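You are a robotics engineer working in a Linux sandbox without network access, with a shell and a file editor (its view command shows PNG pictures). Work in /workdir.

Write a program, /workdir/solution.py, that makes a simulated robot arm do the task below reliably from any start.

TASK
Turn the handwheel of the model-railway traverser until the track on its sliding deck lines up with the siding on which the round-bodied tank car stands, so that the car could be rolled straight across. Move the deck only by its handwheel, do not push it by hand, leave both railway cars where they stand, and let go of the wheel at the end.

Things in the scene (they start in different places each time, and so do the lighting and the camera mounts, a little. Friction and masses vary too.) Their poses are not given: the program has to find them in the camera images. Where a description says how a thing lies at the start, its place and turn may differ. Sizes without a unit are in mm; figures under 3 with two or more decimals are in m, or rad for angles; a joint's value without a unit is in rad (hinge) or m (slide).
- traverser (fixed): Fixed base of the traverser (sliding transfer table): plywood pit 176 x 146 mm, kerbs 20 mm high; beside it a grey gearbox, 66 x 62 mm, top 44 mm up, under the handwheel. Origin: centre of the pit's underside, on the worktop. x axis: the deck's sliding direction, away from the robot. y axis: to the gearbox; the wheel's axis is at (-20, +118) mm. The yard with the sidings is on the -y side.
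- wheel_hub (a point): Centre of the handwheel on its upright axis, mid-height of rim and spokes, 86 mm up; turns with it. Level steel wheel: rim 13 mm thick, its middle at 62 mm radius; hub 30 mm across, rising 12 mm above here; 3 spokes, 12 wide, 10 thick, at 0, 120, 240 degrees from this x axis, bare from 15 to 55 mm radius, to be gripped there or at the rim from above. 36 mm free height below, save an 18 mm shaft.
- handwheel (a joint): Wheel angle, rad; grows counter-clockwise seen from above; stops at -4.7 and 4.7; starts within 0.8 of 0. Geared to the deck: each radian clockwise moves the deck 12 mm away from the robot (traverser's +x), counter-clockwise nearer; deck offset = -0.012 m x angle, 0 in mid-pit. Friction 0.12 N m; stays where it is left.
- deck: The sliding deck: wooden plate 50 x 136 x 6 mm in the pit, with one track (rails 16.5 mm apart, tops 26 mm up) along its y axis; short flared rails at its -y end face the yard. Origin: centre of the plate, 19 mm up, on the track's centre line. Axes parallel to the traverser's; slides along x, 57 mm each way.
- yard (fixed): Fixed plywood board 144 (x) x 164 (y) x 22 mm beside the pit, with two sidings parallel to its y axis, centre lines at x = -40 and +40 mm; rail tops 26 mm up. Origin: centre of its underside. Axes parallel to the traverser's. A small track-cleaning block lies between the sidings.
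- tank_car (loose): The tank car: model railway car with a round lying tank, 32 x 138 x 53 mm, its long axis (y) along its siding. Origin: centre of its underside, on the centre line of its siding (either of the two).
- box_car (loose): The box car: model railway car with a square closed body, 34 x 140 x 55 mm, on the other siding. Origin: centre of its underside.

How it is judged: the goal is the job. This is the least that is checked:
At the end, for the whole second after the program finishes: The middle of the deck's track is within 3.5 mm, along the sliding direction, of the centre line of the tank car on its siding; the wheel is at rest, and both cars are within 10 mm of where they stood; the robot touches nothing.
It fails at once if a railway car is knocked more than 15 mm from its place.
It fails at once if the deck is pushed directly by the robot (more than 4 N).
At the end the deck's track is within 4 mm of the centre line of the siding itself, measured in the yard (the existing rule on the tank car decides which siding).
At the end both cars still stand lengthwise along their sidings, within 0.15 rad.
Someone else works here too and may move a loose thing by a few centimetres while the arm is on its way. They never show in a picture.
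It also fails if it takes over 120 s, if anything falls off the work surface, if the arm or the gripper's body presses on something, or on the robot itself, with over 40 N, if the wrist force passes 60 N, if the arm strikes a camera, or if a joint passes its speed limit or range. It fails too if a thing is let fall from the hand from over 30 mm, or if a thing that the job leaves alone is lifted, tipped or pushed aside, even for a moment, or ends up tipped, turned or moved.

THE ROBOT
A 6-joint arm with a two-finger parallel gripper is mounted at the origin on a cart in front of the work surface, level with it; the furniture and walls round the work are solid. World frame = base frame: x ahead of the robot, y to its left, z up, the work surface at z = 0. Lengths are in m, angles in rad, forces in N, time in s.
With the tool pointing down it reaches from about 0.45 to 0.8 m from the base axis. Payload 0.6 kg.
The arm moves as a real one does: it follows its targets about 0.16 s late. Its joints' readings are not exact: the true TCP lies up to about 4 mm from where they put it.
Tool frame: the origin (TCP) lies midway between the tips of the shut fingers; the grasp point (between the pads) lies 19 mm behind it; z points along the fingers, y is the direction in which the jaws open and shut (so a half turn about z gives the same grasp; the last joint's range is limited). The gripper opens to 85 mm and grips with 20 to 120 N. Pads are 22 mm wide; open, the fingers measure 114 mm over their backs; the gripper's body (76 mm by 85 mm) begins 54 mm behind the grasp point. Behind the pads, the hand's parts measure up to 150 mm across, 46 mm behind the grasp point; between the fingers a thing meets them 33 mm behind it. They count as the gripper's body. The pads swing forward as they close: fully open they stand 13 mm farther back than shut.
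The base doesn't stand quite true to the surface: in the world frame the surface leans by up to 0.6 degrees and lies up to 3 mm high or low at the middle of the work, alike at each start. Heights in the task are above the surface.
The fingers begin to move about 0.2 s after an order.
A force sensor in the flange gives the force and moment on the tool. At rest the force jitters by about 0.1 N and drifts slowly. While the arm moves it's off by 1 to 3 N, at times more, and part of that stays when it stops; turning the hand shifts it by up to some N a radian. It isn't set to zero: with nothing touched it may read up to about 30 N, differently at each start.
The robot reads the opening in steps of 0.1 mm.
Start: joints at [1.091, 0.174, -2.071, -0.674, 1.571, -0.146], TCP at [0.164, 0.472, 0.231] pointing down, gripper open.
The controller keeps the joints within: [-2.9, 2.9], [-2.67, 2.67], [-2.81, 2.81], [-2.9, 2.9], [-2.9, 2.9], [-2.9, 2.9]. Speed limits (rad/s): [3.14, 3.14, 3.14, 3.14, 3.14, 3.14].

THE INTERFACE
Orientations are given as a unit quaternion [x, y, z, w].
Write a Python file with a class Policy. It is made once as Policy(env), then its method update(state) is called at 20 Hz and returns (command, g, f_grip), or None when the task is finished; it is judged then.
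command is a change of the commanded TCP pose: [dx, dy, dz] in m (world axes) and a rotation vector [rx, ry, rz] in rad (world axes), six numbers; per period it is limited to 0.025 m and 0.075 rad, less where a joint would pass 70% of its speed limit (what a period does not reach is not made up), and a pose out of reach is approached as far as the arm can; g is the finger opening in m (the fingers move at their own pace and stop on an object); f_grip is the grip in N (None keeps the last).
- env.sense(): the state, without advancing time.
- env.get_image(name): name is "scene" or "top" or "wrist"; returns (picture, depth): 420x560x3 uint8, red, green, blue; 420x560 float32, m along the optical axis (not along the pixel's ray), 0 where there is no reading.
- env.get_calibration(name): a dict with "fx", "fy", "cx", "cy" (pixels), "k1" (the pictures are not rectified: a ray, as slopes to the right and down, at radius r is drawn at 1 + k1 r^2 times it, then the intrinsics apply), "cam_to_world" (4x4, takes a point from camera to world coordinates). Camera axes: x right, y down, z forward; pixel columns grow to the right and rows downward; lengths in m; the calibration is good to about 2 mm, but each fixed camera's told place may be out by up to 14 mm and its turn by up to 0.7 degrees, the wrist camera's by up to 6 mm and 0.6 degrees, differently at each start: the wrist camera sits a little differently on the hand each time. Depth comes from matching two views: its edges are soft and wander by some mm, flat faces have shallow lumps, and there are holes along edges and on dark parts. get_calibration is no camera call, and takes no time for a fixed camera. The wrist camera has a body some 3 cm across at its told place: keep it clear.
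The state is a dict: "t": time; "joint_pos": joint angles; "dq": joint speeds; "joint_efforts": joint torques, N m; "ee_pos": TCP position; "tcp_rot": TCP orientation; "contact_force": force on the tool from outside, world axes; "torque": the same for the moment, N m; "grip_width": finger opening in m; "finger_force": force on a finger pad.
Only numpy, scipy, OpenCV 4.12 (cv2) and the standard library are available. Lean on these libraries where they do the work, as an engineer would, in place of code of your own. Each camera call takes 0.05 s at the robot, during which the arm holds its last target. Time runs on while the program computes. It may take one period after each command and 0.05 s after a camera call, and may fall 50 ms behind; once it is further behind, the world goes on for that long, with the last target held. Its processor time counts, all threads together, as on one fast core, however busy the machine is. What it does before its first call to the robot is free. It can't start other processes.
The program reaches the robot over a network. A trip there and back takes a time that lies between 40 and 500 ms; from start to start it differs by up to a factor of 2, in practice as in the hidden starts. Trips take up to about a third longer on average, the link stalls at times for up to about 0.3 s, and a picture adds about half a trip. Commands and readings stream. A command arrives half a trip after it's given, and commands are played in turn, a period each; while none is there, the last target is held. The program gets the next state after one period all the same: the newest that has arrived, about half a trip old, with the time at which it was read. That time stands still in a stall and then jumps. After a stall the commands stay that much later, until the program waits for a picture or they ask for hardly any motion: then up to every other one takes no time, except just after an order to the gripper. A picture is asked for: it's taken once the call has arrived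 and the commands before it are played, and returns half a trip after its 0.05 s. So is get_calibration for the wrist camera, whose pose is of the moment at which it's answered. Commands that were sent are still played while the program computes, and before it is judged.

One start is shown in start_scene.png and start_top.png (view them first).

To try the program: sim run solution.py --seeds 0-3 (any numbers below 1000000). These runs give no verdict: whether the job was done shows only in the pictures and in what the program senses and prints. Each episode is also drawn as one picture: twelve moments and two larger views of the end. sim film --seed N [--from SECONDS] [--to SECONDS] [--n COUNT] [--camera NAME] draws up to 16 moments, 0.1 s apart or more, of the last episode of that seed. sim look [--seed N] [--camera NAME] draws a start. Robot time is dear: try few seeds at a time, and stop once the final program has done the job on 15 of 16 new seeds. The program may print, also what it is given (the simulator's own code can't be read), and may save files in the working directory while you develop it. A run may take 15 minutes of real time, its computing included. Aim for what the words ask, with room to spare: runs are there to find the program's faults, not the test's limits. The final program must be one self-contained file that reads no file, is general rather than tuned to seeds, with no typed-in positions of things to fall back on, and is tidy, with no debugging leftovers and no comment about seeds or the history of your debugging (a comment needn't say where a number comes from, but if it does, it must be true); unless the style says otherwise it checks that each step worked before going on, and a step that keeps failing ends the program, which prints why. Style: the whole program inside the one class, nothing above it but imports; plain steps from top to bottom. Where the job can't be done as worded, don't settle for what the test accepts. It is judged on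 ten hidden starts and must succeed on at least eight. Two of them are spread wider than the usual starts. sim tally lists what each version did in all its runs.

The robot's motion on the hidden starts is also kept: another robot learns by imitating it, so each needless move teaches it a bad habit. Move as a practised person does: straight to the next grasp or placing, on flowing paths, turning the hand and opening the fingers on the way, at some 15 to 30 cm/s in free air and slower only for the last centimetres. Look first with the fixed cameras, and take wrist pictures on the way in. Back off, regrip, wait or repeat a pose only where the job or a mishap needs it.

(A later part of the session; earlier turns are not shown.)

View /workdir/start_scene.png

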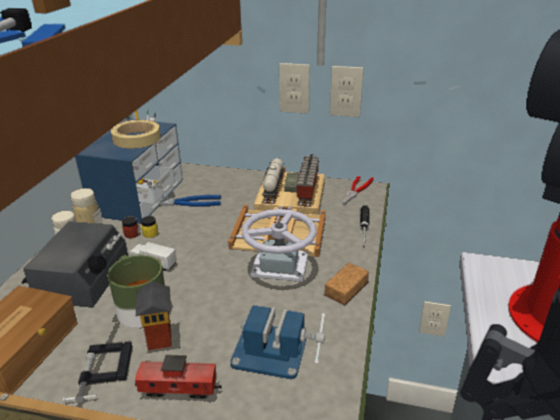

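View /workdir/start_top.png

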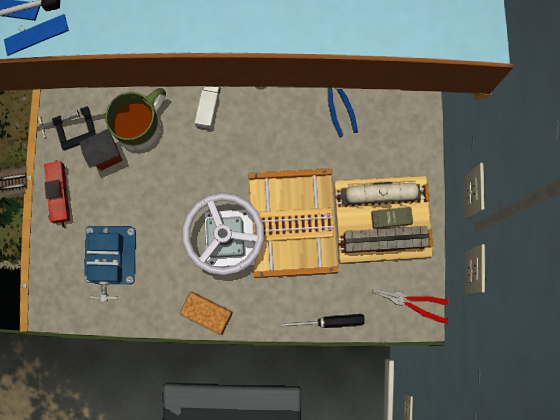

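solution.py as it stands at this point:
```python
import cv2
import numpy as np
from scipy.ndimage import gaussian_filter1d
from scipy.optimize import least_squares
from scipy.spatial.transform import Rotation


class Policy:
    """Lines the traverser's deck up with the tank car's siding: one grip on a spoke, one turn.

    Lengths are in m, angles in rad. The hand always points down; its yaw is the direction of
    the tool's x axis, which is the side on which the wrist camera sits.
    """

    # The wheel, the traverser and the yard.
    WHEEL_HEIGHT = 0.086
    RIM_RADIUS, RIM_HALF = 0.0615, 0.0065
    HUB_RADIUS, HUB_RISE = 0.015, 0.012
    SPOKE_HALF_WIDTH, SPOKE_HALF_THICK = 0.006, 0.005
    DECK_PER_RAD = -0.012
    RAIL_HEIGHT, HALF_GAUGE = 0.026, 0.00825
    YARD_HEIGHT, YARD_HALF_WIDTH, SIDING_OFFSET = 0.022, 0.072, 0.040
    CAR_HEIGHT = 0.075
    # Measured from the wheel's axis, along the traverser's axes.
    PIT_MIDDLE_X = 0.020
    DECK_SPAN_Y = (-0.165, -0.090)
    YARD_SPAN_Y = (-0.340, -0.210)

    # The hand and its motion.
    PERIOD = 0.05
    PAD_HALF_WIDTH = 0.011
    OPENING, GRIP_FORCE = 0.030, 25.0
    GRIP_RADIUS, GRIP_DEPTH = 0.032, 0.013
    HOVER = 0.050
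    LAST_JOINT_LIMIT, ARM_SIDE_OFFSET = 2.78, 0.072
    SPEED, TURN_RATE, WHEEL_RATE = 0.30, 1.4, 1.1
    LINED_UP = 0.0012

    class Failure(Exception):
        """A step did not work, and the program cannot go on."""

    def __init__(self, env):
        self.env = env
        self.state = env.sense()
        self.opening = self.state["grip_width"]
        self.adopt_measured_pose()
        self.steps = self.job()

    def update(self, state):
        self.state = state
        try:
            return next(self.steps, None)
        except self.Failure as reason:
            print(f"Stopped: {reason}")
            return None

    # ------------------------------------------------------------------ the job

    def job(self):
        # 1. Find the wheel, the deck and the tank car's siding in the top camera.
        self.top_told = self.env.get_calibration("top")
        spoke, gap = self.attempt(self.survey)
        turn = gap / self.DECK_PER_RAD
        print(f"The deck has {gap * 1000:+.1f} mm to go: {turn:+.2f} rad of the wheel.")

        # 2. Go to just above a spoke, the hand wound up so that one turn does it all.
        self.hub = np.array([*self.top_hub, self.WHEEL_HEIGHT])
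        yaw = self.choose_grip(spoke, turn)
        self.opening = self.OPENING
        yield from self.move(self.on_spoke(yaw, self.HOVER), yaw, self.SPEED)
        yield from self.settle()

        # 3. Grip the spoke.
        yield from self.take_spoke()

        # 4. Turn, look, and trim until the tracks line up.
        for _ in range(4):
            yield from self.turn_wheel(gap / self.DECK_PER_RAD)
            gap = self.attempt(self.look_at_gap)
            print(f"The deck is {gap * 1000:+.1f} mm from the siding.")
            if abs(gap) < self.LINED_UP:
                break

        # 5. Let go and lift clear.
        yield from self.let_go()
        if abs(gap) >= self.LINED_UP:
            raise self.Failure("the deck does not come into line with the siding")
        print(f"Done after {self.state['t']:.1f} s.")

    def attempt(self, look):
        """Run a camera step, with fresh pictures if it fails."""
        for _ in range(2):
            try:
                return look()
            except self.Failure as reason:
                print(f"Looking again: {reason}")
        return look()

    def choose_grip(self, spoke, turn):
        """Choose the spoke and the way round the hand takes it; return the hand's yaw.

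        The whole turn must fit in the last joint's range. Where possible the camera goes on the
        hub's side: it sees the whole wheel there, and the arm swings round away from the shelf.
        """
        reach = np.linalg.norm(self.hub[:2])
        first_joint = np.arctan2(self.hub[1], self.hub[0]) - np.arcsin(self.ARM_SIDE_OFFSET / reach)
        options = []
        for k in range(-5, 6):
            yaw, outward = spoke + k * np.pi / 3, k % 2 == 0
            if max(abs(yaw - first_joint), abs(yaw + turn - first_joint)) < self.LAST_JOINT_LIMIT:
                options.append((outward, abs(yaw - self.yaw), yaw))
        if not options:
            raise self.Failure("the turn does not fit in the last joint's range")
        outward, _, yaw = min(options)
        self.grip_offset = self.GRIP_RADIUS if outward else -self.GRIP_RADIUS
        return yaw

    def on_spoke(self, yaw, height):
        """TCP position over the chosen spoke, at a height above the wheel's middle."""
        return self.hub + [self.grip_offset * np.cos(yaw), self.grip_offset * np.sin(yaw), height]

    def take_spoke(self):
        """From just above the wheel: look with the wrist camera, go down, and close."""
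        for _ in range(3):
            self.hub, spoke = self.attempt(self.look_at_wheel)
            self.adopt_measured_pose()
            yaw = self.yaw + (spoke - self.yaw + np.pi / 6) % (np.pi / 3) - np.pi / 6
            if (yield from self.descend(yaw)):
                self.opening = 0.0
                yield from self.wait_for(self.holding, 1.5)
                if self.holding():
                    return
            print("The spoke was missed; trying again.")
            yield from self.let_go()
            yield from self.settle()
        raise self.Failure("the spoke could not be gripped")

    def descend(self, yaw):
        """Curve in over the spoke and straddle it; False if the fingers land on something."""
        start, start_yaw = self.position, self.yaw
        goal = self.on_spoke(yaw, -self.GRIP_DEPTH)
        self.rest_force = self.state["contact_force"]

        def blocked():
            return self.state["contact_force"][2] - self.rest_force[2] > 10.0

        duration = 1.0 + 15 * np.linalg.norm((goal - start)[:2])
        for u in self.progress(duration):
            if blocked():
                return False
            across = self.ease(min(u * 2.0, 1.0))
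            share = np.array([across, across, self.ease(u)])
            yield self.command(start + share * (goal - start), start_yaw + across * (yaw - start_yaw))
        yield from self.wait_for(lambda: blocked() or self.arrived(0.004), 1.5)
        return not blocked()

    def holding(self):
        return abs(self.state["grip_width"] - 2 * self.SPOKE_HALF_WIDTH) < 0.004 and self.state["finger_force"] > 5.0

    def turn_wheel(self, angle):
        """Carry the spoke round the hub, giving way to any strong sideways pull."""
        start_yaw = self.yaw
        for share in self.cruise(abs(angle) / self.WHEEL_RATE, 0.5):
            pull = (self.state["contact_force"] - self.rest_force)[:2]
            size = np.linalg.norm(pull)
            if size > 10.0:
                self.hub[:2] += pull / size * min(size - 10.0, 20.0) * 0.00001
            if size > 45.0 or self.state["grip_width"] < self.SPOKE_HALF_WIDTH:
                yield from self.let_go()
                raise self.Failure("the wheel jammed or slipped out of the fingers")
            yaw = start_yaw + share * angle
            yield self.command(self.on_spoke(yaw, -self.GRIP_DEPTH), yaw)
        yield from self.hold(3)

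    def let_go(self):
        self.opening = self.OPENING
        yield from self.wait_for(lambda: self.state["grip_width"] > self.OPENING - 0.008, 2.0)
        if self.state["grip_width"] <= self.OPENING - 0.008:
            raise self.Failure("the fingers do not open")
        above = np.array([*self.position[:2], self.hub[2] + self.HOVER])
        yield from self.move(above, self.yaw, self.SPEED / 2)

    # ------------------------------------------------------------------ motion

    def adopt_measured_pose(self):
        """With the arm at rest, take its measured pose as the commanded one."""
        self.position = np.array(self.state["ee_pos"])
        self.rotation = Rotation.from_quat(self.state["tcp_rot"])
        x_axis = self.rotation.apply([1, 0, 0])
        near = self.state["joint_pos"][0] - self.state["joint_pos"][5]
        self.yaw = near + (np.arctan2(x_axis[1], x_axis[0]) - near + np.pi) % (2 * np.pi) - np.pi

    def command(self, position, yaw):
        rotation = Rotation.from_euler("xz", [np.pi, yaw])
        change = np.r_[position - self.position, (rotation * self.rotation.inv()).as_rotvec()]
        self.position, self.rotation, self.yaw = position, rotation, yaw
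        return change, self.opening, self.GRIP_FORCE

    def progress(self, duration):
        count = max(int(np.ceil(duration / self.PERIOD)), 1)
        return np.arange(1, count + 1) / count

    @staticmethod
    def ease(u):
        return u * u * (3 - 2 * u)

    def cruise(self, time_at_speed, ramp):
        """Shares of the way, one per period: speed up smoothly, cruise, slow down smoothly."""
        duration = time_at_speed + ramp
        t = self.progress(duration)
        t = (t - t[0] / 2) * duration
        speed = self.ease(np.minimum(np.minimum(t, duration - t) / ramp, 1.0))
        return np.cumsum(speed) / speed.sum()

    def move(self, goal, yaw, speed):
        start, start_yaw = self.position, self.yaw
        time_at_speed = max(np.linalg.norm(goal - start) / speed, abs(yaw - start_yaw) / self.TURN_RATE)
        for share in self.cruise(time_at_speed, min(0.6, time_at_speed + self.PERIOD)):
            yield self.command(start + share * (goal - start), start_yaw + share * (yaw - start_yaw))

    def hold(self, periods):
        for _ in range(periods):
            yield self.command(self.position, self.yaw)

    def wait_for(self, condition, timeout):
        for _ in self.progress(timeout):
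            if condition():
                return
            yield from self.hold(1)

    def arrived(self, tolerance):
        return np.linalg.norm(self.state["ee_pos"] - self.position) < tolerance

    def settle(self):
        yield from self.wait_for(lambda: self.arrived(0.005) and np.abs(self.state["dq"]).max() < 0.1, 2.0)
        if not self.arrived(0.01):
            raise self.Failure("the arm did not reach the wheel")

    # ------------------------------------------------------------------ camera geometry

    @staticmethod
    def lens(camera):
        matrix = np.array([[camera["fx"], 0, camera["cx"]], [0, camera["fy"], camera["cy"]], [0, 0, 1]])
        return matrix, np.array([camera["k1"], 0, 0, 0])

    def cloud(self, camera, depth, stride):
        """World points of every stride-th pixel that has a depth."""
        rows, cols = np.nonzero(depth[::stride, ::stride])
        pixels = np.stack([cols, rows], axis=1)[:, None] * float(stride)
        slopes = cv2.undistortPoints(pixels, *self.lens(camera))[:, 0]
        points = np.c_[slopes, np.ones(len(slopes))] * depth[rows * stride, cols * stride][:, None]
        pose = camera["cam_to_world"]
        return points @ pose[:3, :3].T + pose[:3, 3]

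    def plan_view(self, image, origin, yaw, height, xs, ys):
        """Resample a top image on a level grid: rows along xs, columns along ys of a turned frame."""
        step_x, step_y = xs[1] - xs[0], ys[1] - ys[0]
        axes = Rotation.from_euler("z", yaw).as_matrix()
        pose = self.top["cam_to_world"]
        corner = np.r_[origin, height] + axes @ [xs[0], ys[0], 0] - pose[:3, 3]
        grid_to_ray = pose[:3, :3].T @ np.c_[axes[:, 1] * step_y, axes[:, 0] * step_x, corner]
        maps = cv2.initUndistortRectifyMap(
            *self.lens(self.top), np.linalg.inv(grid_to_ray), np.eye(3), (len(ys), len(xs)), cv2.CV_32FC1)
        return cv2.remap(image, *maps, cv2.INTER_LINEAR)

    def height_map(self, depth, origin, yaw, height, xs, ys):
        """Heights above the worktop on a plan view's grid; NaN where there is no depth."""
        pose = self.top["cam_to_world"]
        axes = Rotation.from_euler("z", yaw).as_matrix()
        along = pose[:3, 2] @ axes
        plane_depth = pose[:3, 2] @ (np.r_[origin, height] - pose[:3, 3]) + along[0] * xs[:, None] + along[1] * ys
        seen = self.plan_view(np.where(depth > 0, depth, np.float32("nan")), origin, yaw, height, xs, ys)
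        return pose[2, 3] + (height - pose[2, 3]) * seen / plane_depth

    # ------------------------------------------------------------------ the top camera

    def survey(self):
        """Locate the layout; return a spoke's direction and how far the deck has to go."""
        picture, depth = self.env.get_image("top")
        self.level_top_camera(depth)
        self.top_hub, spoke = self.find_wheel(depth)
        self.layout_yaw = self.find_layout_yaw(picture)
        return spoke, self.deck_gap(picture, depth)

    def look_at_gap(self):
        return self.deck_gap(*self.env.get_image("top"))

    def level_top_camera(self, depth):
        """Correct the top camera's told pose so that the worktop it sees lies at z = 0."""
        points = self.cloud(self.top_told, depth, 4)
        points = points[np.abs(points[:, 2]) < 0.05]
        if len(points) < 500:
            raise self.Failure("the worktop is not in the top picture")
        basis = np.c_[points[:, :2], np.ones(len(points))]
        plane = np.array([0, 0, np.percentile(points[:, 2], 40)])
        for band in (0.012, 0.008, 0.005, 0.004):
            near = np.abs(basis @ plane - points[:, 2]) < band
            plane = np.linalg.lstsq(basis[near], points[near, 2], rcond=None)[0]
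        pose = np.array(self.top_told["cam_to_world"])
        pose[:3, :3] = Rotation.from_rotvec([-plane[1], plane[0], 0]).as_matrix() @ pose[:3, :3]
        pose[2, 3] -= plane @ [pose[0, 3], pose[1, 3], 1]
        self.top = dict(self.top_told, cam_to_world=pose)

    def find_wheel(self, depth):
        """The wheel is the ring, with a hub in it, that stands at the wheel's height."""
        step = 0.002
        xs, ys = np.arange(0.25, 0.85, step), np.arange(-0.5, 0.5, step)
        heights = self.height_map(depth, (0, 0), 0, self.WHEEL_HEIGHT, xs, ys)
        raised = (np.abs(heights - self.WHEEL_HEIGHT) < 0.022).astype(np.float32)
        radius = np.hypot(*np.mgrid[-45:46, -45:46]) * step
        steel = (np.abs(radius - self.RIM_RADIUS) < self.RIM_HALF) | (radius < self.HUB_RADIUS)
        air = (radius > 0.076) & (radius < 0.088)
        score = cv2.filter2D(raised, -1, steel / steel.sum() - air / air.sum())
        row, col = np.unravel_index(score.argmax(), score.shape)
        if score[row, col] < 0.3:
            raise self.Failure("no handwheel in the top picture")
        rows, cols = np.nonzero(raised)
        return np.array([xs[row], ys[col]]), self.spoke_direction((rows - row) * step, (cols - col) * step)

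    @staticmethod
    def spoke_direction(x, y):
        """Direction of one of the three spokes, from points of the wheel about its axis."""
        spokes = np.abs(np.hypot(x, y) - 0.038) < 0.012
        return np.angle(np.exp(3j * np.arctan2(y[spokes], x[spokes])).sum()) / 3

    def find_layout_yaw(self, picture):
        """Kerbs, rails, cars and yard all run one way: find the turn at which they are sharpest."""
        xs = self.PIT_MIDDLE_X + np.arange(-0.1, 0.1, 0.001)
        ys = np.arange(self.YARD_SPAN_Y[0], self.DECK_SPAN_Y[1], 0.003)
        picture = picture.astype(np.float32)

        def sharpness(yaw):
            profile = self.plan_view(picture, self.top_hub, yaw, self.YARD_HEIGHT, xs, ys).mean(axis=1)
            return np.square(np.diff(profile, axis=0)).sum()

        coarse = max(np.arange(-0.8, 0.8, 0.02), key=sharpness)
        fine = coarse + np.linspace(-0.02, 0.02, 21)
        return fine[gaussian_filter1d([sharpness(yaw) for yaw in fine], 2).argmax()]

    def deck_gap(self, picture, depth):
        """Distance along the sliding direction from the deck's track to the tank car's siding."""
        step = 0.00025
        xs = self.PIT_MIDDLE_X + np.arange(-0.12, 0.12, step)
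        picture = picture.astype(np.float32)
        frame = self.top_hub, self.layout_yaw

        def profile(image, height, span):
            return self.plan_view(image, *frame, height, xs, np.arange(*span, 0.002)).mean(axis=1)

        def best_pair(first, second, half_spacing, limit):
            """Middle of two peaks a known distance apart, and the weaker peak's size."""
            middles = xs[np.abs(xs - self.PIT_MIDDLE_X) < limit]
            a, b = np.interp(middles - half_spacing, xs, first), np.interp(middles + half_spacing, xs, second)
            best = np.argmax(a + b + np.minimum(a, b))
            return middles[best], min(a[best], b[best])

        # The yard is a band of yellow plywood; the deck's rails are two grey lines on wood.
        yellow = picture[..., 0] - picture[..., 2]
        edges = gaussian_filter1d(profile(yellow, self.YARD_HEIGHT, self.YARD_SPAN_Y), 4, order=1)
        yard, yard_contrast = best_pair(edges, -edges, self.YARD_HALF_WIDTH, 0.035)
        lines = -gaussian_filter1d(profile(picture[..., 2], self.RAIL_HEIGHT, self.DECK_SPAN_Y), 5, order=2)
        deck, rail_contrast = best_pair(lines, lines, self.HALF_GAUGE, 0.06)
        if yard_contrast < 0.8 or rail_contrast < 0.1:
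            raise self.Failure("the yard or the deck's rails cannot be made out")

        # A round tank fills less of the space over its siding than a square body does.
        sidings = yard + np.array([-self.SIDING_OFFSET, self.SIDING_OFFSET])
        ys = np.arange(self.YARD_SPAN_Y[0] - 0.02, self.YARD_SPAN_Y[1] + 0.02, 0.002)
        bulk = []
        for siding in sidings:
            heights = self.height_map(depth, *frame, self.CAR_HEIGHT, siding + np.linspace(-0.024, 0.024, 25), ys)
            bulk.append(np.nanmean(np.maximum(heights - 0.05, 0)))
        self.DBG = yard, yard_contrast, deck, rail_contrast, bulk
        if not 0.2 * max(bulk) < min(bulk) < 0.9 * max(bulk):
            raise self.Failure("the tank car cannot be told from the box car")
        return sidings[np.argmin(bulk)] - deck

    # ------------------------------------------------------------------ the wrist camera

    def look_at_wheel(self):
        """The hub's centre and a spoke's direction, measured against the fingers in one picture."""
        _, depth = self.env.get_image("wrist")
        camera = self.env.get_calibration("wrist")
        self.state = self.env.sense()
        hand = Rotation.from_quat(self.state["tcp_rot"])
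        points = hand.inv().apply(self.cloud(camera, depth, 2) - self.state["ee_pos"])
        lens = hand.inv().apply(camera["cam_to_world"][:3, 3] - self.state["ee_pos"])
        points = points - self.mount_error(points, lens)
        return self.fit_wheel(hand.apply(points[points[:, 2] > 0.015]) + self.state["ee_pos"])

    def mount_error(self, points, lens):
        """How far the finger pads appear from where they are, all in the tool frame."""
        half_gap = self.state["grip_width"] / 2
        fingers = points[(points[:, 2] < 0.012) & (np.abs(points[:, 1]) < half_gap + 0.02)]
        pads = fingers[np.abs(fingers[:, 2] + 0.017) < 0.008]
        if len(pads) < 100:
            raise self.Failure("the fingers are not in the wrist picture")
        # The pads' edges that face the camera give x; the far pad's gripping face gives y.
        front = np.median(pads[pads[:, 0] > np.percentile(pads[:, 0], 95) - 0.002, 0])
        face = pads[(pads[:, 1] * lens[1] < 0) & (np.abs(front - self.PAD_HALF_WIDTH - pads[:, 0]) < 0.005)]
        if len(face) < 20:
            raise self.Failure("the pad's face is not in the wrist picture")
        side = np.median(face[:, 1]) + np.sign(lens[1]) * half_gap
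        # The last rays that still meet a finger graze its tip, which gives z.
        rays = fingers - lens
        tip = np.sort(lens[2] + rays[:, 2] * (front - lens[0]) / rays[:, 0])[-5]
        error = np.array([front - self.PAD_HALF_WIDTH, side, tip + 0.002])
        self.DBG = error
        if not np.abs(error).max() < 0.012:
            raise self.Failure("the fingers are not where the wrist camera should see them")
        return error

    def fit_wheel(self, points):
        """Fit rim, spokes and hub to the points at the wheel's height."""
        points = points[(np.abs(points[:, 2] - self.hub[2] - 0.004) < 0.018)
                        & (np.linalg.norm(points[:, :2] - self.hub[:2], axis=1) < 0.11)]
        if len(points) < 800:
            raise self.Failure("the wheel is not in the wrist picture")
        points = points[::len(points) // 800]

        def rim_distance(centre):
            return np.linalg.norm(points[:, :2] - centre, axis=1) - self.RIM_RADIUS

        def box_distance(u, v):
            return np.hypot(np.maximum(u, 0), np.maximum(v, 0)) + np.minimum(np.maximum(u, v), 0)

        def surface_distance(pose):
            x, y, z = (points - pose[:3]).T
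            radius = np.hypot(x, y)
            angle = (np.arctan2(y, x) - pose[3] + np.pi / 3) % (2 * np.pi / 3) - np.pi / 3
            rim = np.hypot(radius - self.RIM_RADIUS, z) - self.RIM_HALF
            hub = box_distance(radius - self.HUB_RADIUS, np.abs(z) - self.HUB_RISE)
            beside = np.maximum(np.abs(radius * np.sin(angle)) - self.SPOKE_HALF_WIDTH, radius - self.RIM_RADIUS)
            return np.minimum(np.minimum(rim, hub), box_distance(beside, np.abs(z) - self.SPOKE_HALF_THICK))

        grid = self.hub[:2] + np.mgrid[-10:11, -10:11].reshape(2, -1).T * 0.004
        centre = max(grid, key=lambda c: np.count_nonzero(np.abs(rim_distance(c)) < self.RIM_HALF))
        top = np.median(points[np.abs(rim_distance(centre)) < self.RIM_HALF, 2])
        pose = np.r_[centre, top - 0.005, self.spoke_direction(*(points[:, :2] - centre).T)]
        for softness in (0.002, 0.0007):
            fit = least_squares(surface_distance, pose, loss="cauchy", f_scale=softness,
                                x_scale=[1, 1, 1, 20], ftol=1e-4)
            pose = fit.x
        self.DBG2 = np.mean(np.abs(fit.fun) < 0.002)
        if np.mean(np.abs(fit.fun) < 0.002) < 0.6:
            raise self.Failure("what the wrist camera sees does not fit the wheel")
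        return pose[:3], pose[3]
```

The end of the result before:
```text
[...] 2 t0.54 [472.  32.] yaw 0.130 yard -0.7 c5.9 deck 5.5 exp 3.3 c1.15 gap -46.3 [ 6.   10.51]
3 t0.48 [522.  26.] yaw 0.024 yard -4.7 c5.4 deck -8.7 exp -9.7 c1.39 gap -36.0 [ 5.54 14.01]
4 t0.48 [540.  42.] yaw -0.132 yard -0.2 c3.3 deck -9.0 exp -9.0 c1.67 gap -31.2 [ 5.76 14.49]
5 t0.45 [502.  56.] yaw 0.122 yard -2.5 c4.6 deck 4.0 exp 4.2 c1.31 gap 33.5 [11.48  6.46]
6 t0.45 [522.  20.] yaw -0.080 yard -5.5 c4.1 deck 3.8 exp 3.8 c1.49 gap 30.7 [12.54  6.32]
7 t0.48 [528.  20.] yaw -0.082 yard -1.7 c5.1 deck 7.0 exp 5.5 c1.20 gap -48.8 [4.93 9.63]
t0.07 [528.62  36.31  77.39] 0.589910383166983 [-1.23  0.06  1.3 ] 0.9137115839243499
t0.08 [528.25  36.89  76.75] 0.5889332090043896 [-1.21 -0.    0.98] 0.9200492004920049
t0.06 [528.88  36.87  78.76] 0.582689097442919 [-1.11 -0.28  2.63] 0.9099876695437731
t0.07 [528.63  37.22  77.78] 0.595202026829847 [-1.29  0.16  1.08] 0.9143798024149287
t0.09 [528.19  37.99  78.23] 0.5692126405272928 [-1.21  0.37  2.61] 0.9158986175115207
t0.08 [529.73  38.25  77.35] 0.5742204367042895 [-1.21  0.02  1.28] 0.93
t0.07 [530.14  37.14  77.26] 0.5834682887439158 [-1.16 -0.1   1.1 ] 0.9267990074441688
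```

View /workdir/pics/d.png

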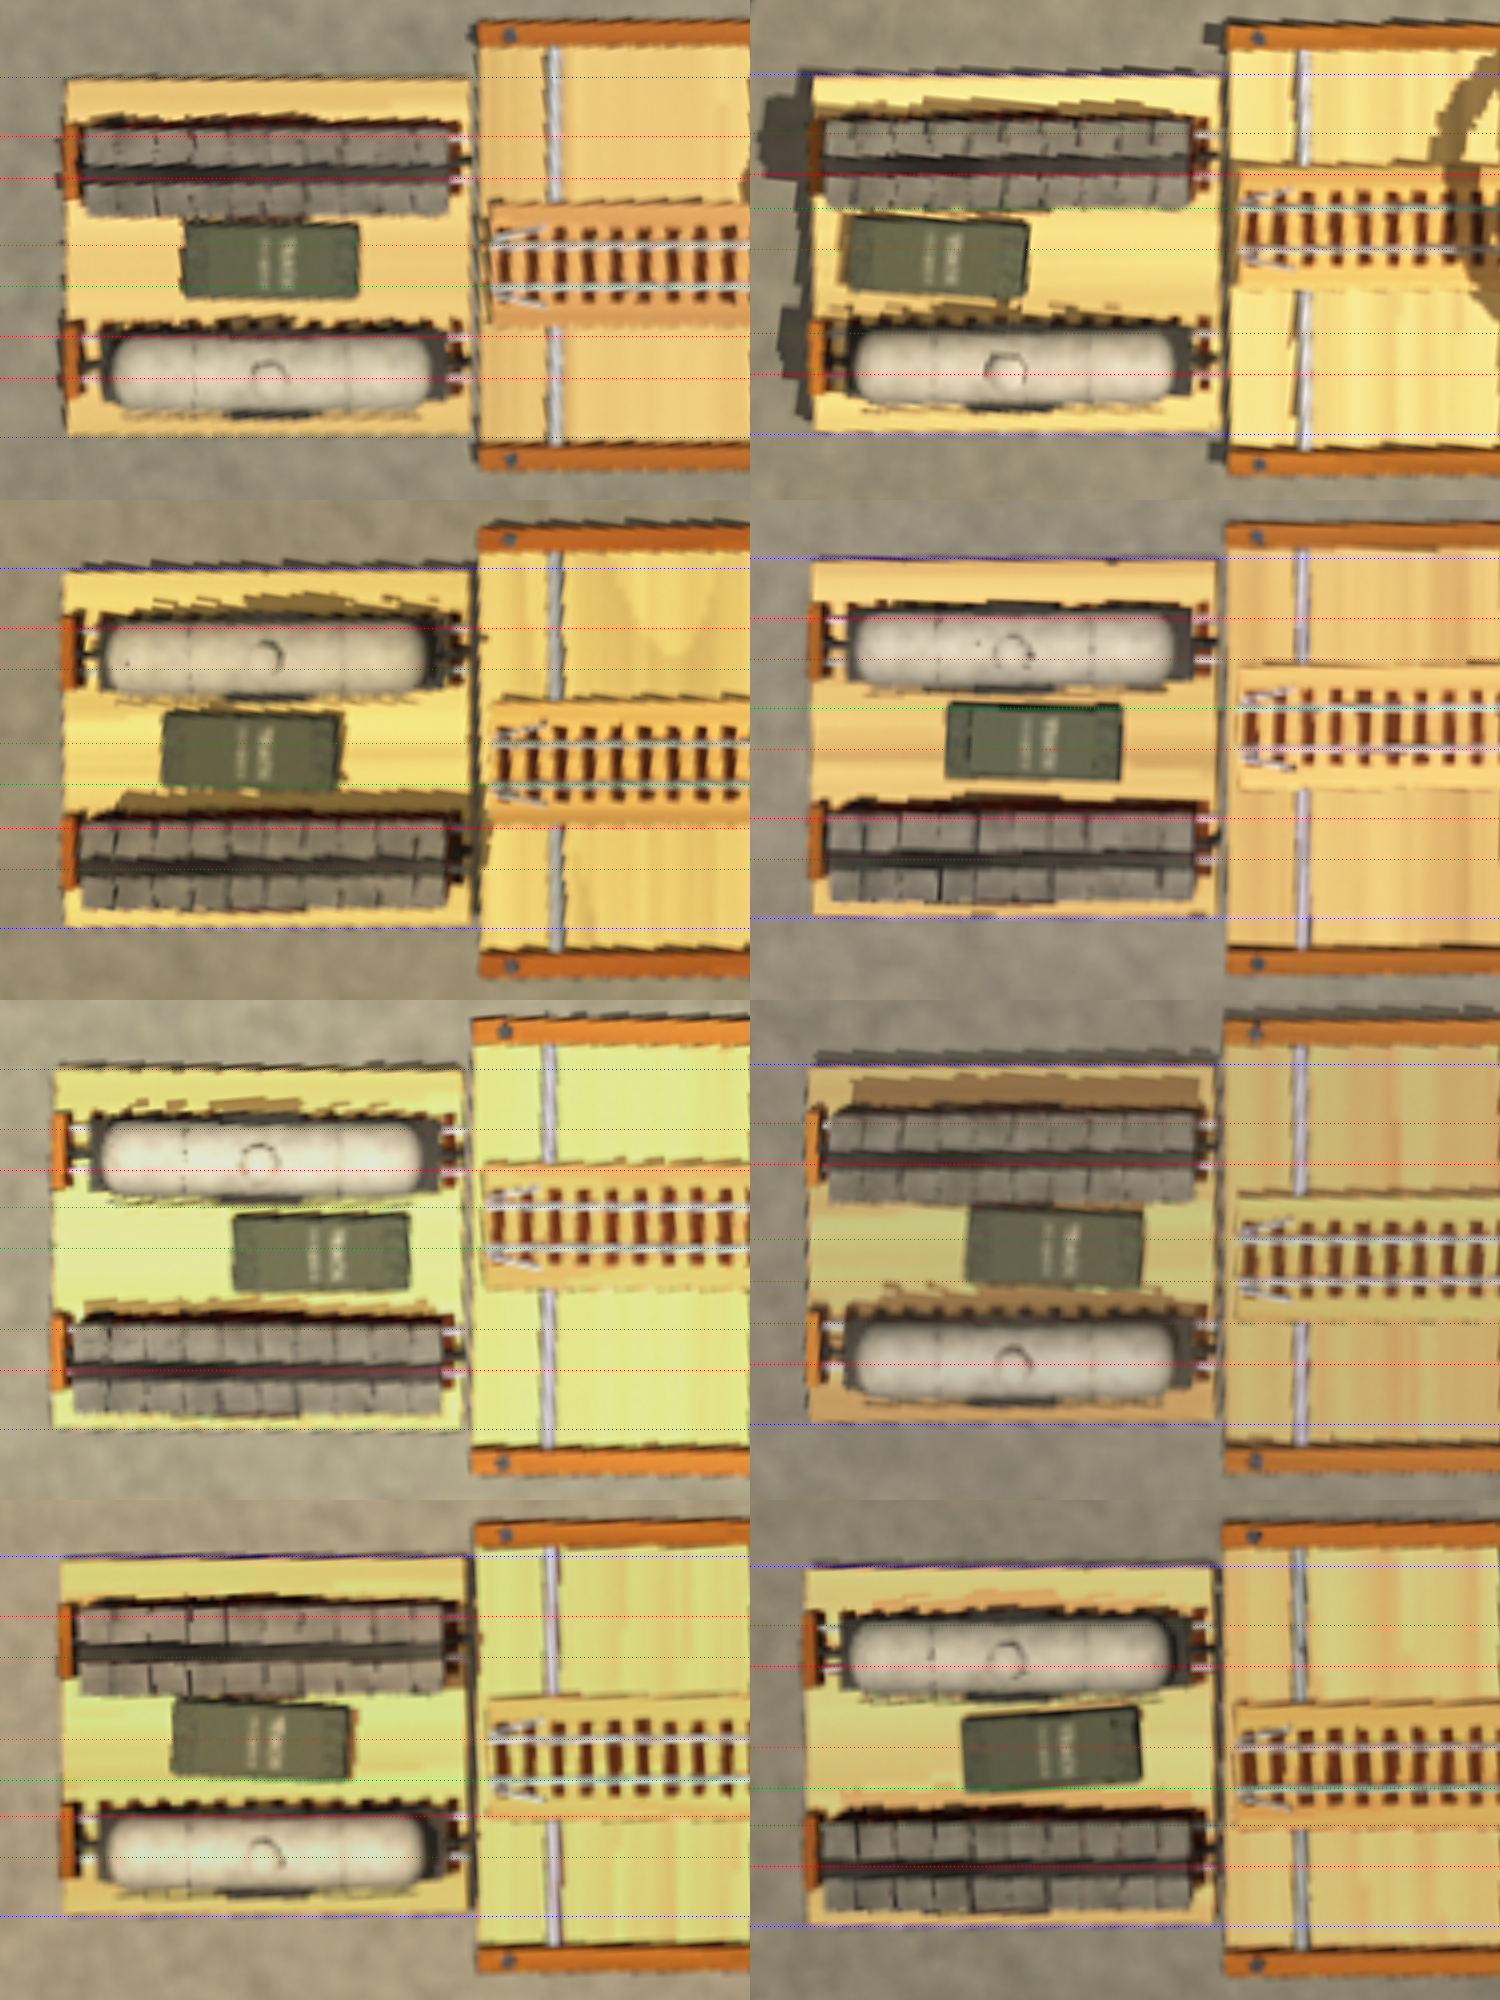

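```bash
cd /workdir; python3 - <<'E'
s=open('solution.py').read()
a=s.index("    def job(self):"); b=s.index("    def attempt(")
s=s[:a]+'''    def job(self):
        # 1. Find the wheel, the deck and the tank car's siding in the top camera.
        self.top_told = self.env.get_calibration("top")
        spoke, gap = self.attempt(self.survey)
        self.hub = np.array([*self.top_hub, self.WHEEL_HEIGHT])
        print(f"The deck has {gap * 1000:+.1f} mm to go.")

        # 2. Grip a spoke, with the hand wound up for the turn.
        yield from self.take_spoke(spoke, gap / self.DECK_PER_RAD)

        # 3. Turn and look; trim if the tracks are not yet in line.
        for _ in range(5):
            turn = gap / self.DECK_PER_RAD
            possible = turn - self.overrun(self.yaw + turn, self.grip_offset, self.LAST_JOINT_LIMIT)
            yield from self.turn_wheel(possible)
            gap = self.attempt(self.look_at_gap)
            print(f"The deck is {gap * 1000:+.1f} mm from the siding.")
            if abs(gap) < self.LINED_UP:
                break
            if possible != turn:
                yield from self.let_go()
                spoke = self.yaw if self.grip_offset > 0 else self.yaw + np.pi
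                yield from self.take_spoke(spoke, gap / self.DECK_PER_RAD)

        # 4. Let go and lift clear.
        yield from self.let_go()
        if abs(gap) >= self.LINED_UP:
            raise self.Failure("the deck does not come into line with the siding")
        print("The deck is lined up with the tank car.")

'''+s[b:]
a=s.index("    def choose_grip("); b=s.index("    def descend(")
s=s[:a]+'''    def overrun(self, yaw, grip_offset, limit):
        """By how much this yaw on a spoke would take the last joint past a limit (signed)."""
        x, y = self.hub[:2] + grip_offset * np.array([np.cos(yaw), np.sin(yaw)])
        wound = yaw - np.arctan2(y, x) + np.arcsin(self.ARM_SIDE_OFFSET / np.hypot(x, y))
        return wound - np.clip(wound, -limit, limit)

    def choose_grip(self, spoke, turn):
        """Choose a spoke and the way round to take it: the hand's yaw and its offset from the hub.

        The whole turn should fit in the last joint's range. Where it can, the camera goes on the
        hub's side: it sees the whole wheel there, and the arm swings round away from the shelf.
        """
        limit = self.LAST_JOINT_LIMIT - 0.08
        options = []
        for k in range(-9, 10):
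            yaw = spoke + k * np.pi / 3
            offset = -self.GRIP_RADIUS if k % 2 else self.GRIP_RADIUS
            if self.overrun(yaw, offset, limit) == 0:
                options.append((abs(self.overrun(yaw + turn, offset, limit)), offset, abs(yaw - self.yaw), yaw))
        _, offset, _, yaw = min(options)
        return yaw, offset

    def on_spoke(self, yaw, height):
        """TCP position over the chosen spoke, at a height above the wheel's middle."""
        return self.hub + [self.grip_offset * np.cos(yaw), self.grip_offset * np.sin(yaw), height]

    def take_spoke(self, spoke, turn):
        """Go to just above a spoke, look with the wrist camera, go down, and close."""
        yaw, self.grip_offset = self.choose_grip(spoke, turn)
        self.opening = self.OPENING
        yield from self.move(self.on_spoke(yaw, self.HOVER), yaw, self.SPEED)
        for _ in range(3):
            yield from self.settle()
            self.hub, spoke = self.attempt(self.look_at_wheel)
            self.adopt_measured_pose()
            facing = spoke if self.grip_offset > 0 else spoke + np.pi
            yaw = self.yaw + (facing - self.yaw + np.pi / 3) % (2 * np.pi / 3) - np.pi / 3
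            if (yield from self.descend(yaw)):
                self.opening = 0.0
                yield from self.wait_for(self.holding, 1.5)
                if self.holding():
                    return
            print("The spoke was missed.")
            yield from self.let_go()
        raise self.Failure("the spoke could not be gripped")

'''+s[b:]
s=s.replace("2.78, 0.072","2.85, 0.072").replace("        self.env = env\n","        cv2.setNumThreads(1)\n        self.env = env\n")
open('solution.py','w').write(s)
E
cat > tail.py <<'E'


import pickle, os, time
_P = Policy
class _Env:
    def __init__(s, e): s.e=e; s.rec=[]
    def sense(s): r=s.e.sense(); s.rec.append(('sense',None,r)); return r
    def get_image(s,n): r=s.e.get_image(n); s.rec.append(('im',n,r)); return r
    def get_calibration(s,n): r=s.e.get_calibration(n); s.rec.append(('cal',n,r)); return r
class Policy(_P):
    def __init__(s, env):
        s.log=[]; super().__init__(_Env(env))
    def look_at_wheel(s):
        r=super().look_at_wheel(); print('wheel',(r[0]*1e3).round(1),'shift',((r[0]-s.hub)*1e3).round(1),'yaw',round(s.yaw,2),s.grip_offset,'dyaw',round((r[1]-s.yaw+np.pi/6)%(np.pi/3)-np.pi/6,3),'mount',(getattr(s,'DBG',np.zeros(3))*1e3).round(1),'t',s.state['t']); return r
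    def update(s, st):
        r=super().update(st); s.log.append((st,s.position.copy(),s.yaw,s.opening,s.hub.copy(),getattr(s,'rest_force',st['contact_force'])))
        if r is None:
            n='log/r%d.pkl'%(time.time()*1000%1e8); print(n); pickle.dump({'log':s.log,'rec':s.env.rec},open(n,'wb'))
        return r
E
cat > show.py <<'E'
import pickle,sys,numpy as np
from scipy.spatial.transform import Rotation as R
np.set_printoptions(precision=1,suppress=True,linewidth=170,floatmode='fixed')
d=pickle.load(open(sys.argv[1],'rb')); k=int(sys.argv[2]) if len(sys.argv)>2 else 3
for st,p,y,g,hub,f0 in d['log'][::k]:
    f=st['contact_force']-f0; ft=R.from_quat(st['tcp_rot']).inv().apply(f)
    print('%.2f'%st['t'],st['ee_pos']*1e3,'cmdz %.0f y %.2f q6 %.2f g %.0f w %.1f ff %.1f'%(p[2]*1e3,y,st['joint_pos'][5],g*1e3,st['grip_width']*1e3,st['finger_force']),'Ftool',ft,'Mz %.2f'%st['torque'][2],hub[:2]*1e3)
E
mkdir -p log; python3 off.py | head -4; cat solution.py tail.py > dbg.py; sim run dbg.py --seeds 2-2; python3 show.py $(ls -t log/*|head -1)
```

```text
0 t0.14 [562.  38.] yaw -0.158 yard 2.8 c5.0 deck 6.3 exp 8.0 c1.49 gap 36.5 [12.8   6.83]
1 t0.13 [480. -26.] yaw 0.070 yard 1.5 c5.8 deck -8.5 exp -9.3 c1.13 gap 50.0 [11.64  4.13]
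2 t0.14 [472.  32.] yaw 0.130 yard -0.7 c5.9 deck 5.5 exp 3.3 c1.15 gap -46.3 [ 6.   10.51]
3 t0.13 [522.  26.] yaw 0.024 yard -4.7 c5.4 deck -8.7 exp -9.7 c1.39 gap -36.0 [ 5.54 14.01]
seed 2: ran (14.36 s)
  peaks (forces smoothed over 0.04 s; joint_speed as a share of its limit): {'wrist_N': 30.11, 'joint_speed': 0.39}
  printed:
    The deck has +50.0 mm to go.
    wheel [465.7 -24.9  79.8] shift [-14.3   1.1  -6.2] yaw 1.89 -0.032 dyaw 0.019 mount [-6.1  0.4 -1.4] t 4.0417
    The deck is +0.7 mm from the siding.
    The deck is lined up with the tank car.
    log/r17334959.pkl
seed 2 drawn, picture: /workdir/pics/film_10_2.png
1 run
0.00 [163.7 471.2 230.2] cmdz 230 y 1.24 q6 -0.15 g 30 w 85.3 ff 0.0 Ftool [0.0 0.0 0.0] Mz -0.07 [480.0 -26.0]
0.44 [163.7 471.2 230.2] cmdz 229 y 1.24 q6 -0.15 g 30 w 85.3 ff 0.0 Ftool [0.0 0.0 0.0] Mz -0.07 [480.0 -26.0]
0.61 [163.7 471.2 230.2] cmdz 226 y 1.26 q6 -0.15 g 30 w 85.3 ff 0.0 Ftool [0.0 0.0 0.0] Mz -0.06 [480.0 -26.0]
0.74 [164.2 471.8 231.3] cmdz 221 y 1.30 q6 -0.15 g 30 w 85.3 ff 0.0 Ftool [0.0 0.0 0.0] Mz -0.06 [480.0 -26.0]
0.89 [167.5 466.4 230.2] cmdz 215 y 1.34 q6 -0.17 g 30 w 67.5 ff 0.0 Ftool [0.0 0.0 0.0] Mz -0.07 [480.0 -26.0]
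1.02 [175.8 453.7 228.1] cmdz 208 y 1.39 q6 -0.21 g 30 w 49.0 ff 0.0 Ftool [0.0 0.0 0.0] Mz -0.06 [480.0 -26.0]
1.20 [196.4 421.5 222.7] cmdz 201 y 1.44 q6 -0.32 g 30 w 30.0 ff 0.0 Ftool [0.0 0.0 0.0] Mz -0.06 [480.0 -26.0]
1.35 [217.0 388.4 216.9] cmdz 194 y 1.49 q6 -0.44 g 30 w 30.0 ff 0.0 Ftool [0.0 0.0 0.0] Mz -0.06 [480.0 -26.0]
1.47 [234.3 361.0 212.3] cmdz 188 y 1.53 q6 -0.55 g 30 w 30.0 ff 0.0 Ftool [0.0 0.0 0.0] Mz -0.06 [480.0 -26.0]
1.63 [260.1 319.7 205.0] cmdz 181 y 1.58 q6 -0.72 g 30 w 30.0 ff 0.0 Ftool [0.0 0.0 0.0] Mz -0.07 [480.0 -26.0]
1.77 [280.9 286.3 199.2] cmdz 174 y 1.63 q6 -0.86 g 30 w 30.0 ff 0.0 Ftool [0.0 0.0 0.0] Mz -0.06 [480.0 -26.0]
1.93 [306.9 244.6 192.2] cmdz 167 y 1.67 q6 -1.03 g 30 w 30.0 ff 0.0 Ftool [0.0 0.0 0.0] Mz -0.06 [480.0 -26.0]
2.10 [333.0 202.8 185.1] cmdz 161 y 1.72 q6 -1.21 g 30 w 30.0 ff 0.0 Ftool [0.0 0.0 0.0] Mz -0.05 [480.0 -26.0]
2.25 [356.4 165.1 178.4] cmdz 154 y 1.77 q6 -1.37 g 30 w 30.0 ff 0.0 Ftool [0.0 0.0 0.0] Mz -0.05 [480.0 -26.0]
2.40 [378.8 127.2 171.0] cmdz 147 y 1.81 q6 -1.53 g 30 w 30.0 ff 0.0 Ftool [0.0 0.0 0.0] Mz -0.06 [480.0 -26.0]
2.56 [403.5  87.4 164.0] cmdz 141 y 1.85 q6 -1.68 g 30 w 30.0 ff 0.0 Ftool [0.0 0.0 0.0] Mz -0.05 [480.0 -26.0]
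2.70 [425.5  51.8 157.6] cmdz 138 y 1.88 q6 -1.81 g 30 w 30.0 ff 0.0 Ftool [0.0 0.0 0.0] Mz -0.05 [480.0 -26.0]
2.83 [446.1  18.4 151.5] cmdz 136 y 1.89 q6 -1.92 g 30 w 30.0 ff 0.0 Ftool [0.0 0.0 0.0] Mz -0.05 [480.0 -26.0]
3.00 [469.3 -19.3 145.0] cmdz 136 y 1.89 q6 -2.04 g 30 w 30.0 ff 0.0 Ftool [0.0 0.0 0.0] Mz -0.05 [480.0 -26.0]
3.13 [481.8 -40.5 140.9] cmdz 136 y 1.89 q6 -2.11 g 30 w 30.0 ff 0.0 Ftool [0.0 0.0 0.0] Mz -0.04 [480.0 -26.0]
3.30 [488.9 -52.7 138.3] cmdz 136 y 1.89 q6 -2.14 g 30 w 30.0 ff 0.0 Ftool [0.0 0.0 0.0] Mz -0.05 [480.0 -26.0]
4.15 [490.7 -55.3 137.1] cmdz 134 y 1.89 q6 -2.15 g 30 w 30.0 ff 0.0 Ftool [0.2 0.1 0.0] Mz -0.05 [465.7 -24.9]
4.30 [490.7 -55.3 137.1] cmdz 127 y 1.90 q6 -2.15 g 30 w 30.0 ff 0.0 Ftool [-0.3  0.1  0.1] Mz -0.06 [465.7 -24.9]
4.43 [490.8 -55.7 137.1] cmdz 116 y 1.91 q6 -2.15 g 30 w 30.0 ff 0.0 Ftool [ 0.0  0.2 -0.0] Mz -0.05 [465.7 -24.9]
4.60 [488.4 -55.6 133.6] cmdz 104 y 1.91 q6 -2.16 g 30 w 30.0 ff 0.0 Ftool [-0.1  0.4 -0.3] Mz -0.05 [465.7 -24.9]
4.73 [484.3 -55.0 126.8] cmdz 92 y 1.91 q6 -2.16 g 30 w 30.0 ff 0.0 Ftool [-0.4  1.0 -0.8] Mz -0.05 [465.7 -24.9]
4.90 [480.0 -55.1 116.9] cmdz 80 y 1.91 q6 -2.17 g 30 w 30.0 ff 0.0 Ftool [-0.2 -0.1  0.1] Mz -0.05 [465.7 -24.9]
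5.05 [476.5 -54.8 106.2] cmdz 72 y 1.91 q6 -2.18 g 30 w 30.0 ff 0.0 Ftool [ 0.5 -0.8  1.4] Mz -0.05 [465.7 -24.9]
5.16 [477.5 -55.2 103.2] cmdz 67 y 1.91 q6 -2.18 g 30 w 30.0 ff 0.0 Ftool [-0.2 -0.3 -0.7] Mz -0.05 [465.7 -24.9]
5.32 [476.7 -55.1  91.3] cmdz 67 y 1.91 q6 -2.18 g 30 w 30.0 ff 0.0 Ftool [0.4 0.4 1.3] Mz -0.05 [465.7 -24.9]
5.51 [476.5 -55.2  77.6] cmdz 67 y 1.91 q6 -2.18 g 30 w 30.0 ff 0.0 Ftool [ 0.4 -1.2  0.4] Mz -0.05 [465.7 -24.9]
5.64 [476.3 -55.2  70.9] cmdz 67 y 1.91 q6 -2.18 g 30 w 30.0 ff 0.0 Ftool [0.5 0.2 0.4] Mz -0.05 [465.7 -24.9]
5.78 [476.3 -55.2  67.6] cmdz 67 y 1.91 q6 -2.18 g 0 w 30.0 ff 0.0 Ftool [ 0.2 -0.1 -0.2] Mz -0.05 [465.7 -24.9]
5.93 [476.6 -55.2  67.2] cmdz 67 y 1.91 q6 -2.18 g 0 w 30.0 ff 0.0 Ftool [-0.0 -0.3 -0.1] Mz -0.06 [465.7 -24.9]
6.09 [476.5 -55.2  67.1] cmdz 67 y 1.91 q6 -2.18 g 0 w 30.0 ff 0.0 Ftool [ 0.4 -0.2  0.0] Mz -0.05 [465.7 -24.9]
6.24 [476.4 -55.2  66.9] cmdz 67 y 1.91 q6 -2.18 g 0 w 20.4 ff 0.0 Ftool [ 0.1 -0.2  0.0] Mz -0.05 [465.7 -24.9]
6.40 [475.9 -55.6  66.8] cmdz 67 y 1.91 q6 -2.18 g 0 w 11.4 ff 29.0 Ftool [ 0.8 -4.2 -4.4] Mz 0.12 [465.7 -24.9]
6.53 [475.9 -55.6  66.8] cmdz 67 y 1.86 q6 -2.18 g 0 w 11.4 ff 29.0 Ftool [ 0.5 -3.8 -4.3] Mz 0.12 [465.7 -24.9]
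6.70 [475.9 -55.6  66.8] cmdz 67 y 1.74 q6 -2.18 g 0 w 11.4 ff 29.1 Ftool [ 1.0 -4.6 -5.6] Mz 0.12 [465.7 -24.9]
6.86 [475.7 -55.7  66.8] cmdz 67 y 1.58 q6 -2.17 g 0 w 11.4 ff 29.2 Ftool [ 1.1 -3.9 -5.5] Mz 0.22 [465.7 -24.9]
7.00 [474.5 -56.1  66.8] cmdz 67 y 1.42 q6 -2.13 g 0 w 11.4 ff 30.3 Ftool [  1.8  -6.0 -10.0] Mz 0.29 [465.7 -24.9]
7.15 [471.1 -56.9  66.8] cmdz 67 y 1.25 q6 -2.02 g 0 w 11.4 ff 30.8 Ftool [  1.1  -6.4 -11.6] Mz 0.32 [465.7 -24.9]
7.30 [466.3 -57.5  66.9] cmdz 67 y 1.09 q6 -1.88 g 0 w 11.4 ff 31.2 Ftool [ -0.7  -7.5 -12.0] Mz 0.34 [465.7 -24.9]
7.42 [462.3 -57.5  66.9] cmdz 67 y 0.92 q6 -1.75 g 0 w 11.4 ff 31.4 Ftool [ -2.6  -8.1 -11.8] Mz 0.34 [465.7 -24.9]
7.58 [457.2 -56.7  67.0] cmdz 67 y 0.76 q6 -1.60 g 0 w 11.4 ff 32.0 Ftool [ -4.0  -8.4 -13.9] Mz 0.38 [465.7 -24.9]
7.75 [451.4 -54.7  67.0] cmdz 67 y 0.59 q6 -1.41 g 0 w 11.4 ff 32.9 Ftool [ -5.5 -10.2 -14.1] Mz 0.42 [465.7 -24.9]
7.90 [446.8 -52.1  67.1] cmdz 67 y 0.43 q6 -1.24 g 0 w 11.4 ff 33.4 Ftool [ -9.8 -11.1 -16.6] Mz 0.43 [465.5 -24.9]
8.05 [442.6 -48.8  67.1] cmdz 67 y 0.26 q6 -1.07 g 0 w 11.4 ff 33.7 Ftool [-10.8 -10.7 -19.3] Mz 0.45 [465.4 -25.0]
8.21 [438.8 -44.6  67.1] cmdz 67 y 0.10 q6 -0.89 g 0 w 11.4 ff 33.6 Ftool [-15.1  -9.8 -20.2] Mz 0.43 [465.2 -25.0]
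8.35 [436.0 -40.2  67.1] cmdz 67 y -0.06 q6 -0.73 g 0 w 11.4 ff 33.1 Ftool [-16.8  -8.4 -22.3] Mz 0.40 [465.0 -25.0]
8.50 [433.8 -35.1  67.2] cmdz 67 y -0.23 q6 -0.55 g 0 w 11.4 ff 32.3 Ftool [-18.8  -5.0 -22.6] Mz 0.34 [464.7 -25.0]
8.60 [432.9 -31.8  67.2] cmdz 67 y -0.39 q6 -0.44 g 0 w 11.4 ff 32.0 Ftool [-18.8  -4.2 -22.5] Mz 0.32 [464.4 -25.0]
8.80 [432.2 -24.7  67.2] cmdz 67 y -0.56 q6 -0.21 g 0 w 11.4 ff 31.5 Ftool [-18.3  -0.3 -22.1] Mz 0.23 [464.2 -25.0]
8.95 [432.7 -19.1  67.2] cmdz 67 y -0.72 q6 -0.03 g 0 w 11.4 ff 30.4 Ftool [-14.5   1.6 -14.7] Mz 0.16 [464.0 -25.0]
9.04 [433.5 -15.8  67.2] cmdz 67 y -0.89 q6 0.08 g 0 w 11.4 ff 29.9 Ftool [-10.7   2.4 -11.4] Mz 0.16 [463.9 -24.9]
9.24 [436.1  -9.2  67.2] cmdz 67 y -1.05 q6 0.31 g 0 w 11.4 ff 29.1 Ftool [-6.2  1.6 -4.3] Mz 0.18 [463.9 -24.9]
9.38 [438.9  -5.0  67.2] cmdz 67 y -1.22 q6 0.48 g 0 w 11.4 ff 28.9 Ftool [-5.4  2.7 -3.8] Mz 0.19 [463.9 -24.9]
9.53 [442.2  -1.2  67.2] cmdz 67 y -1.38 q6 0.64 g 0 w 11.4 ff 28.8 Ftool [-3.8  3.0 -1.2] Mz 0.23 [463.9 -24.9]
9.62 [444.6   1.0  67.1] cmdz 67 y -1.55 q6 0.75 g 0 w 11.4 ff 28.8 Ftool [-3.9  2.4 -1.0] Mz 0.24 [463.9 -24.9]
9.85 [451.7   5.2  67.0] cmdz 67 y -1.71 q6 1.02 g 0 w 11.4 ff 28.7 Ftool [-3.5  1.3  0.3] Mz 0.27 [463.9 -24.9]
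9.94 [454.7   6.3  67.0] cmdz 67 y -1.87 q6 1.12 g 0 w 11.4 ff 28.6 Ftool [-2.6  1.8  1.2] Mz 0.29 [463.9 -24.9]
10.15 [461.7   7.8  66.9] cmdz 67 y -2.04 q6 1.34 g 0 w 11.4 ff 28.6 Ftool [-3.4  0.7  2.8] Mz 0.33 [463.9 -24.9]
10.28 [466.2   7.9  66.9] cmdz 67 y -2.18 q6 1.48 g 0 w 11.4 ff 28.5 Ftool [-3.4 -0.3  3.7] Mz 0.34 [463.9 -24.9]
10.45 [472.3   7.1  66.8] cmdz 67 y -2.25 q6 1.67 g 0 w 11.4 ff 28.5 Ftool [-4.0 -0.8  5.0] Mz 0.37 [463.9 -24.9]
10.57 [476.5   5.8  66.8] cmdz 67 y -2.26 q6 1.81 g 0 w 11.4 ff 28.5 Ftool [-4.1 -1.8  6.7] Mz 0.39 [463.9 -24.9]
10.76 [481.7   3.3  66.7] cmdz 67 y -2.26 q6 1.98 g 0 w 11.2 ff 28.4 Ftool [-5.4 -2.0  7.5] Mz 0.39 [463.9 -24.9]
11.38 [485.0   0.9  66.7] cmdz 67 y -2.26 q6 2.10 g 30 w 11.2 ff 28.2 Ftool [-5.6 -2.6  7.9] Mz 0.38 [463.9 -24.9]
11.52 [485.0   0.9  66.7] cmdz 67 y -2.26 q6 2.10 g 30 w 11.2 ff 28.2 Ftool [-5.7 -2.8  7.9] Mz 0.39 [463.9 -24.9]
11.67 [485.0   0.9  66.7] cmdz 67 y -2.26 q6 2.10 g 30 w 11.2 ff 28.2 Ftool [-5.6 -2.7  7.8] Mz 0.39 [463.9 -24.9]
11.82 [483.8  -0.2  66.5] cmdz 67 y -2.26 q6 2.11 g 30 w 18.4 ff 0.0 Ftool [ 3.1  3.5 -0.3] Mz 0.06 [463.9 -24.9]
11.97 [483.9  -0.3  66.3] cmdz 69 y -2.26 q6 2.11 g 30 w 30.0 ff 0.0 Ftool [1.0 3.3 0.1] Mz 0.06 [463.9 -24.9]
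12.12 [483.8  -0.3  66.2] cmdz 79 y -2.26 q6 2.11 g 30 w 30.0 ff 0.0 Ftool [0.9 3.0 0.6] Mz 0.06 [463.9 -24.9]
12.28 [483.8  -0.3  66.4] cmdz 98 y -2.26 q6 2.11 g 30 w 30.0 ff 0.0 Ftool [1.2 3.1 0.5] Mz 0.06 [463.9 -24.9]
12.42 [483.5  -0.2  67.8] cmdz 118 y -2.26 q6 2.11 g 30 w 30.0 ff 0.0 Ftool [1.1 3.3 0.8] Mz 0.07 [463.9 -24.9]
12.57 [483.5  -0.3  76.1] cmdz 128 y -2.26 q6 2.11 g 30 w 30.0 ff 0.0 Ftool [1.1 3.0 1.9] Mz 0.07 [463.9 -24.9]
12.71 [483.8  -0.3  92.0] cmdz 130 y -2.26 q6 2.11 g 30 w 30.0 ff 0.0 Ftool [1.6 2.9 0.1] Mz 0.06 [463.9 -24.9]
```

View /workdir/pics/film_10_2.png

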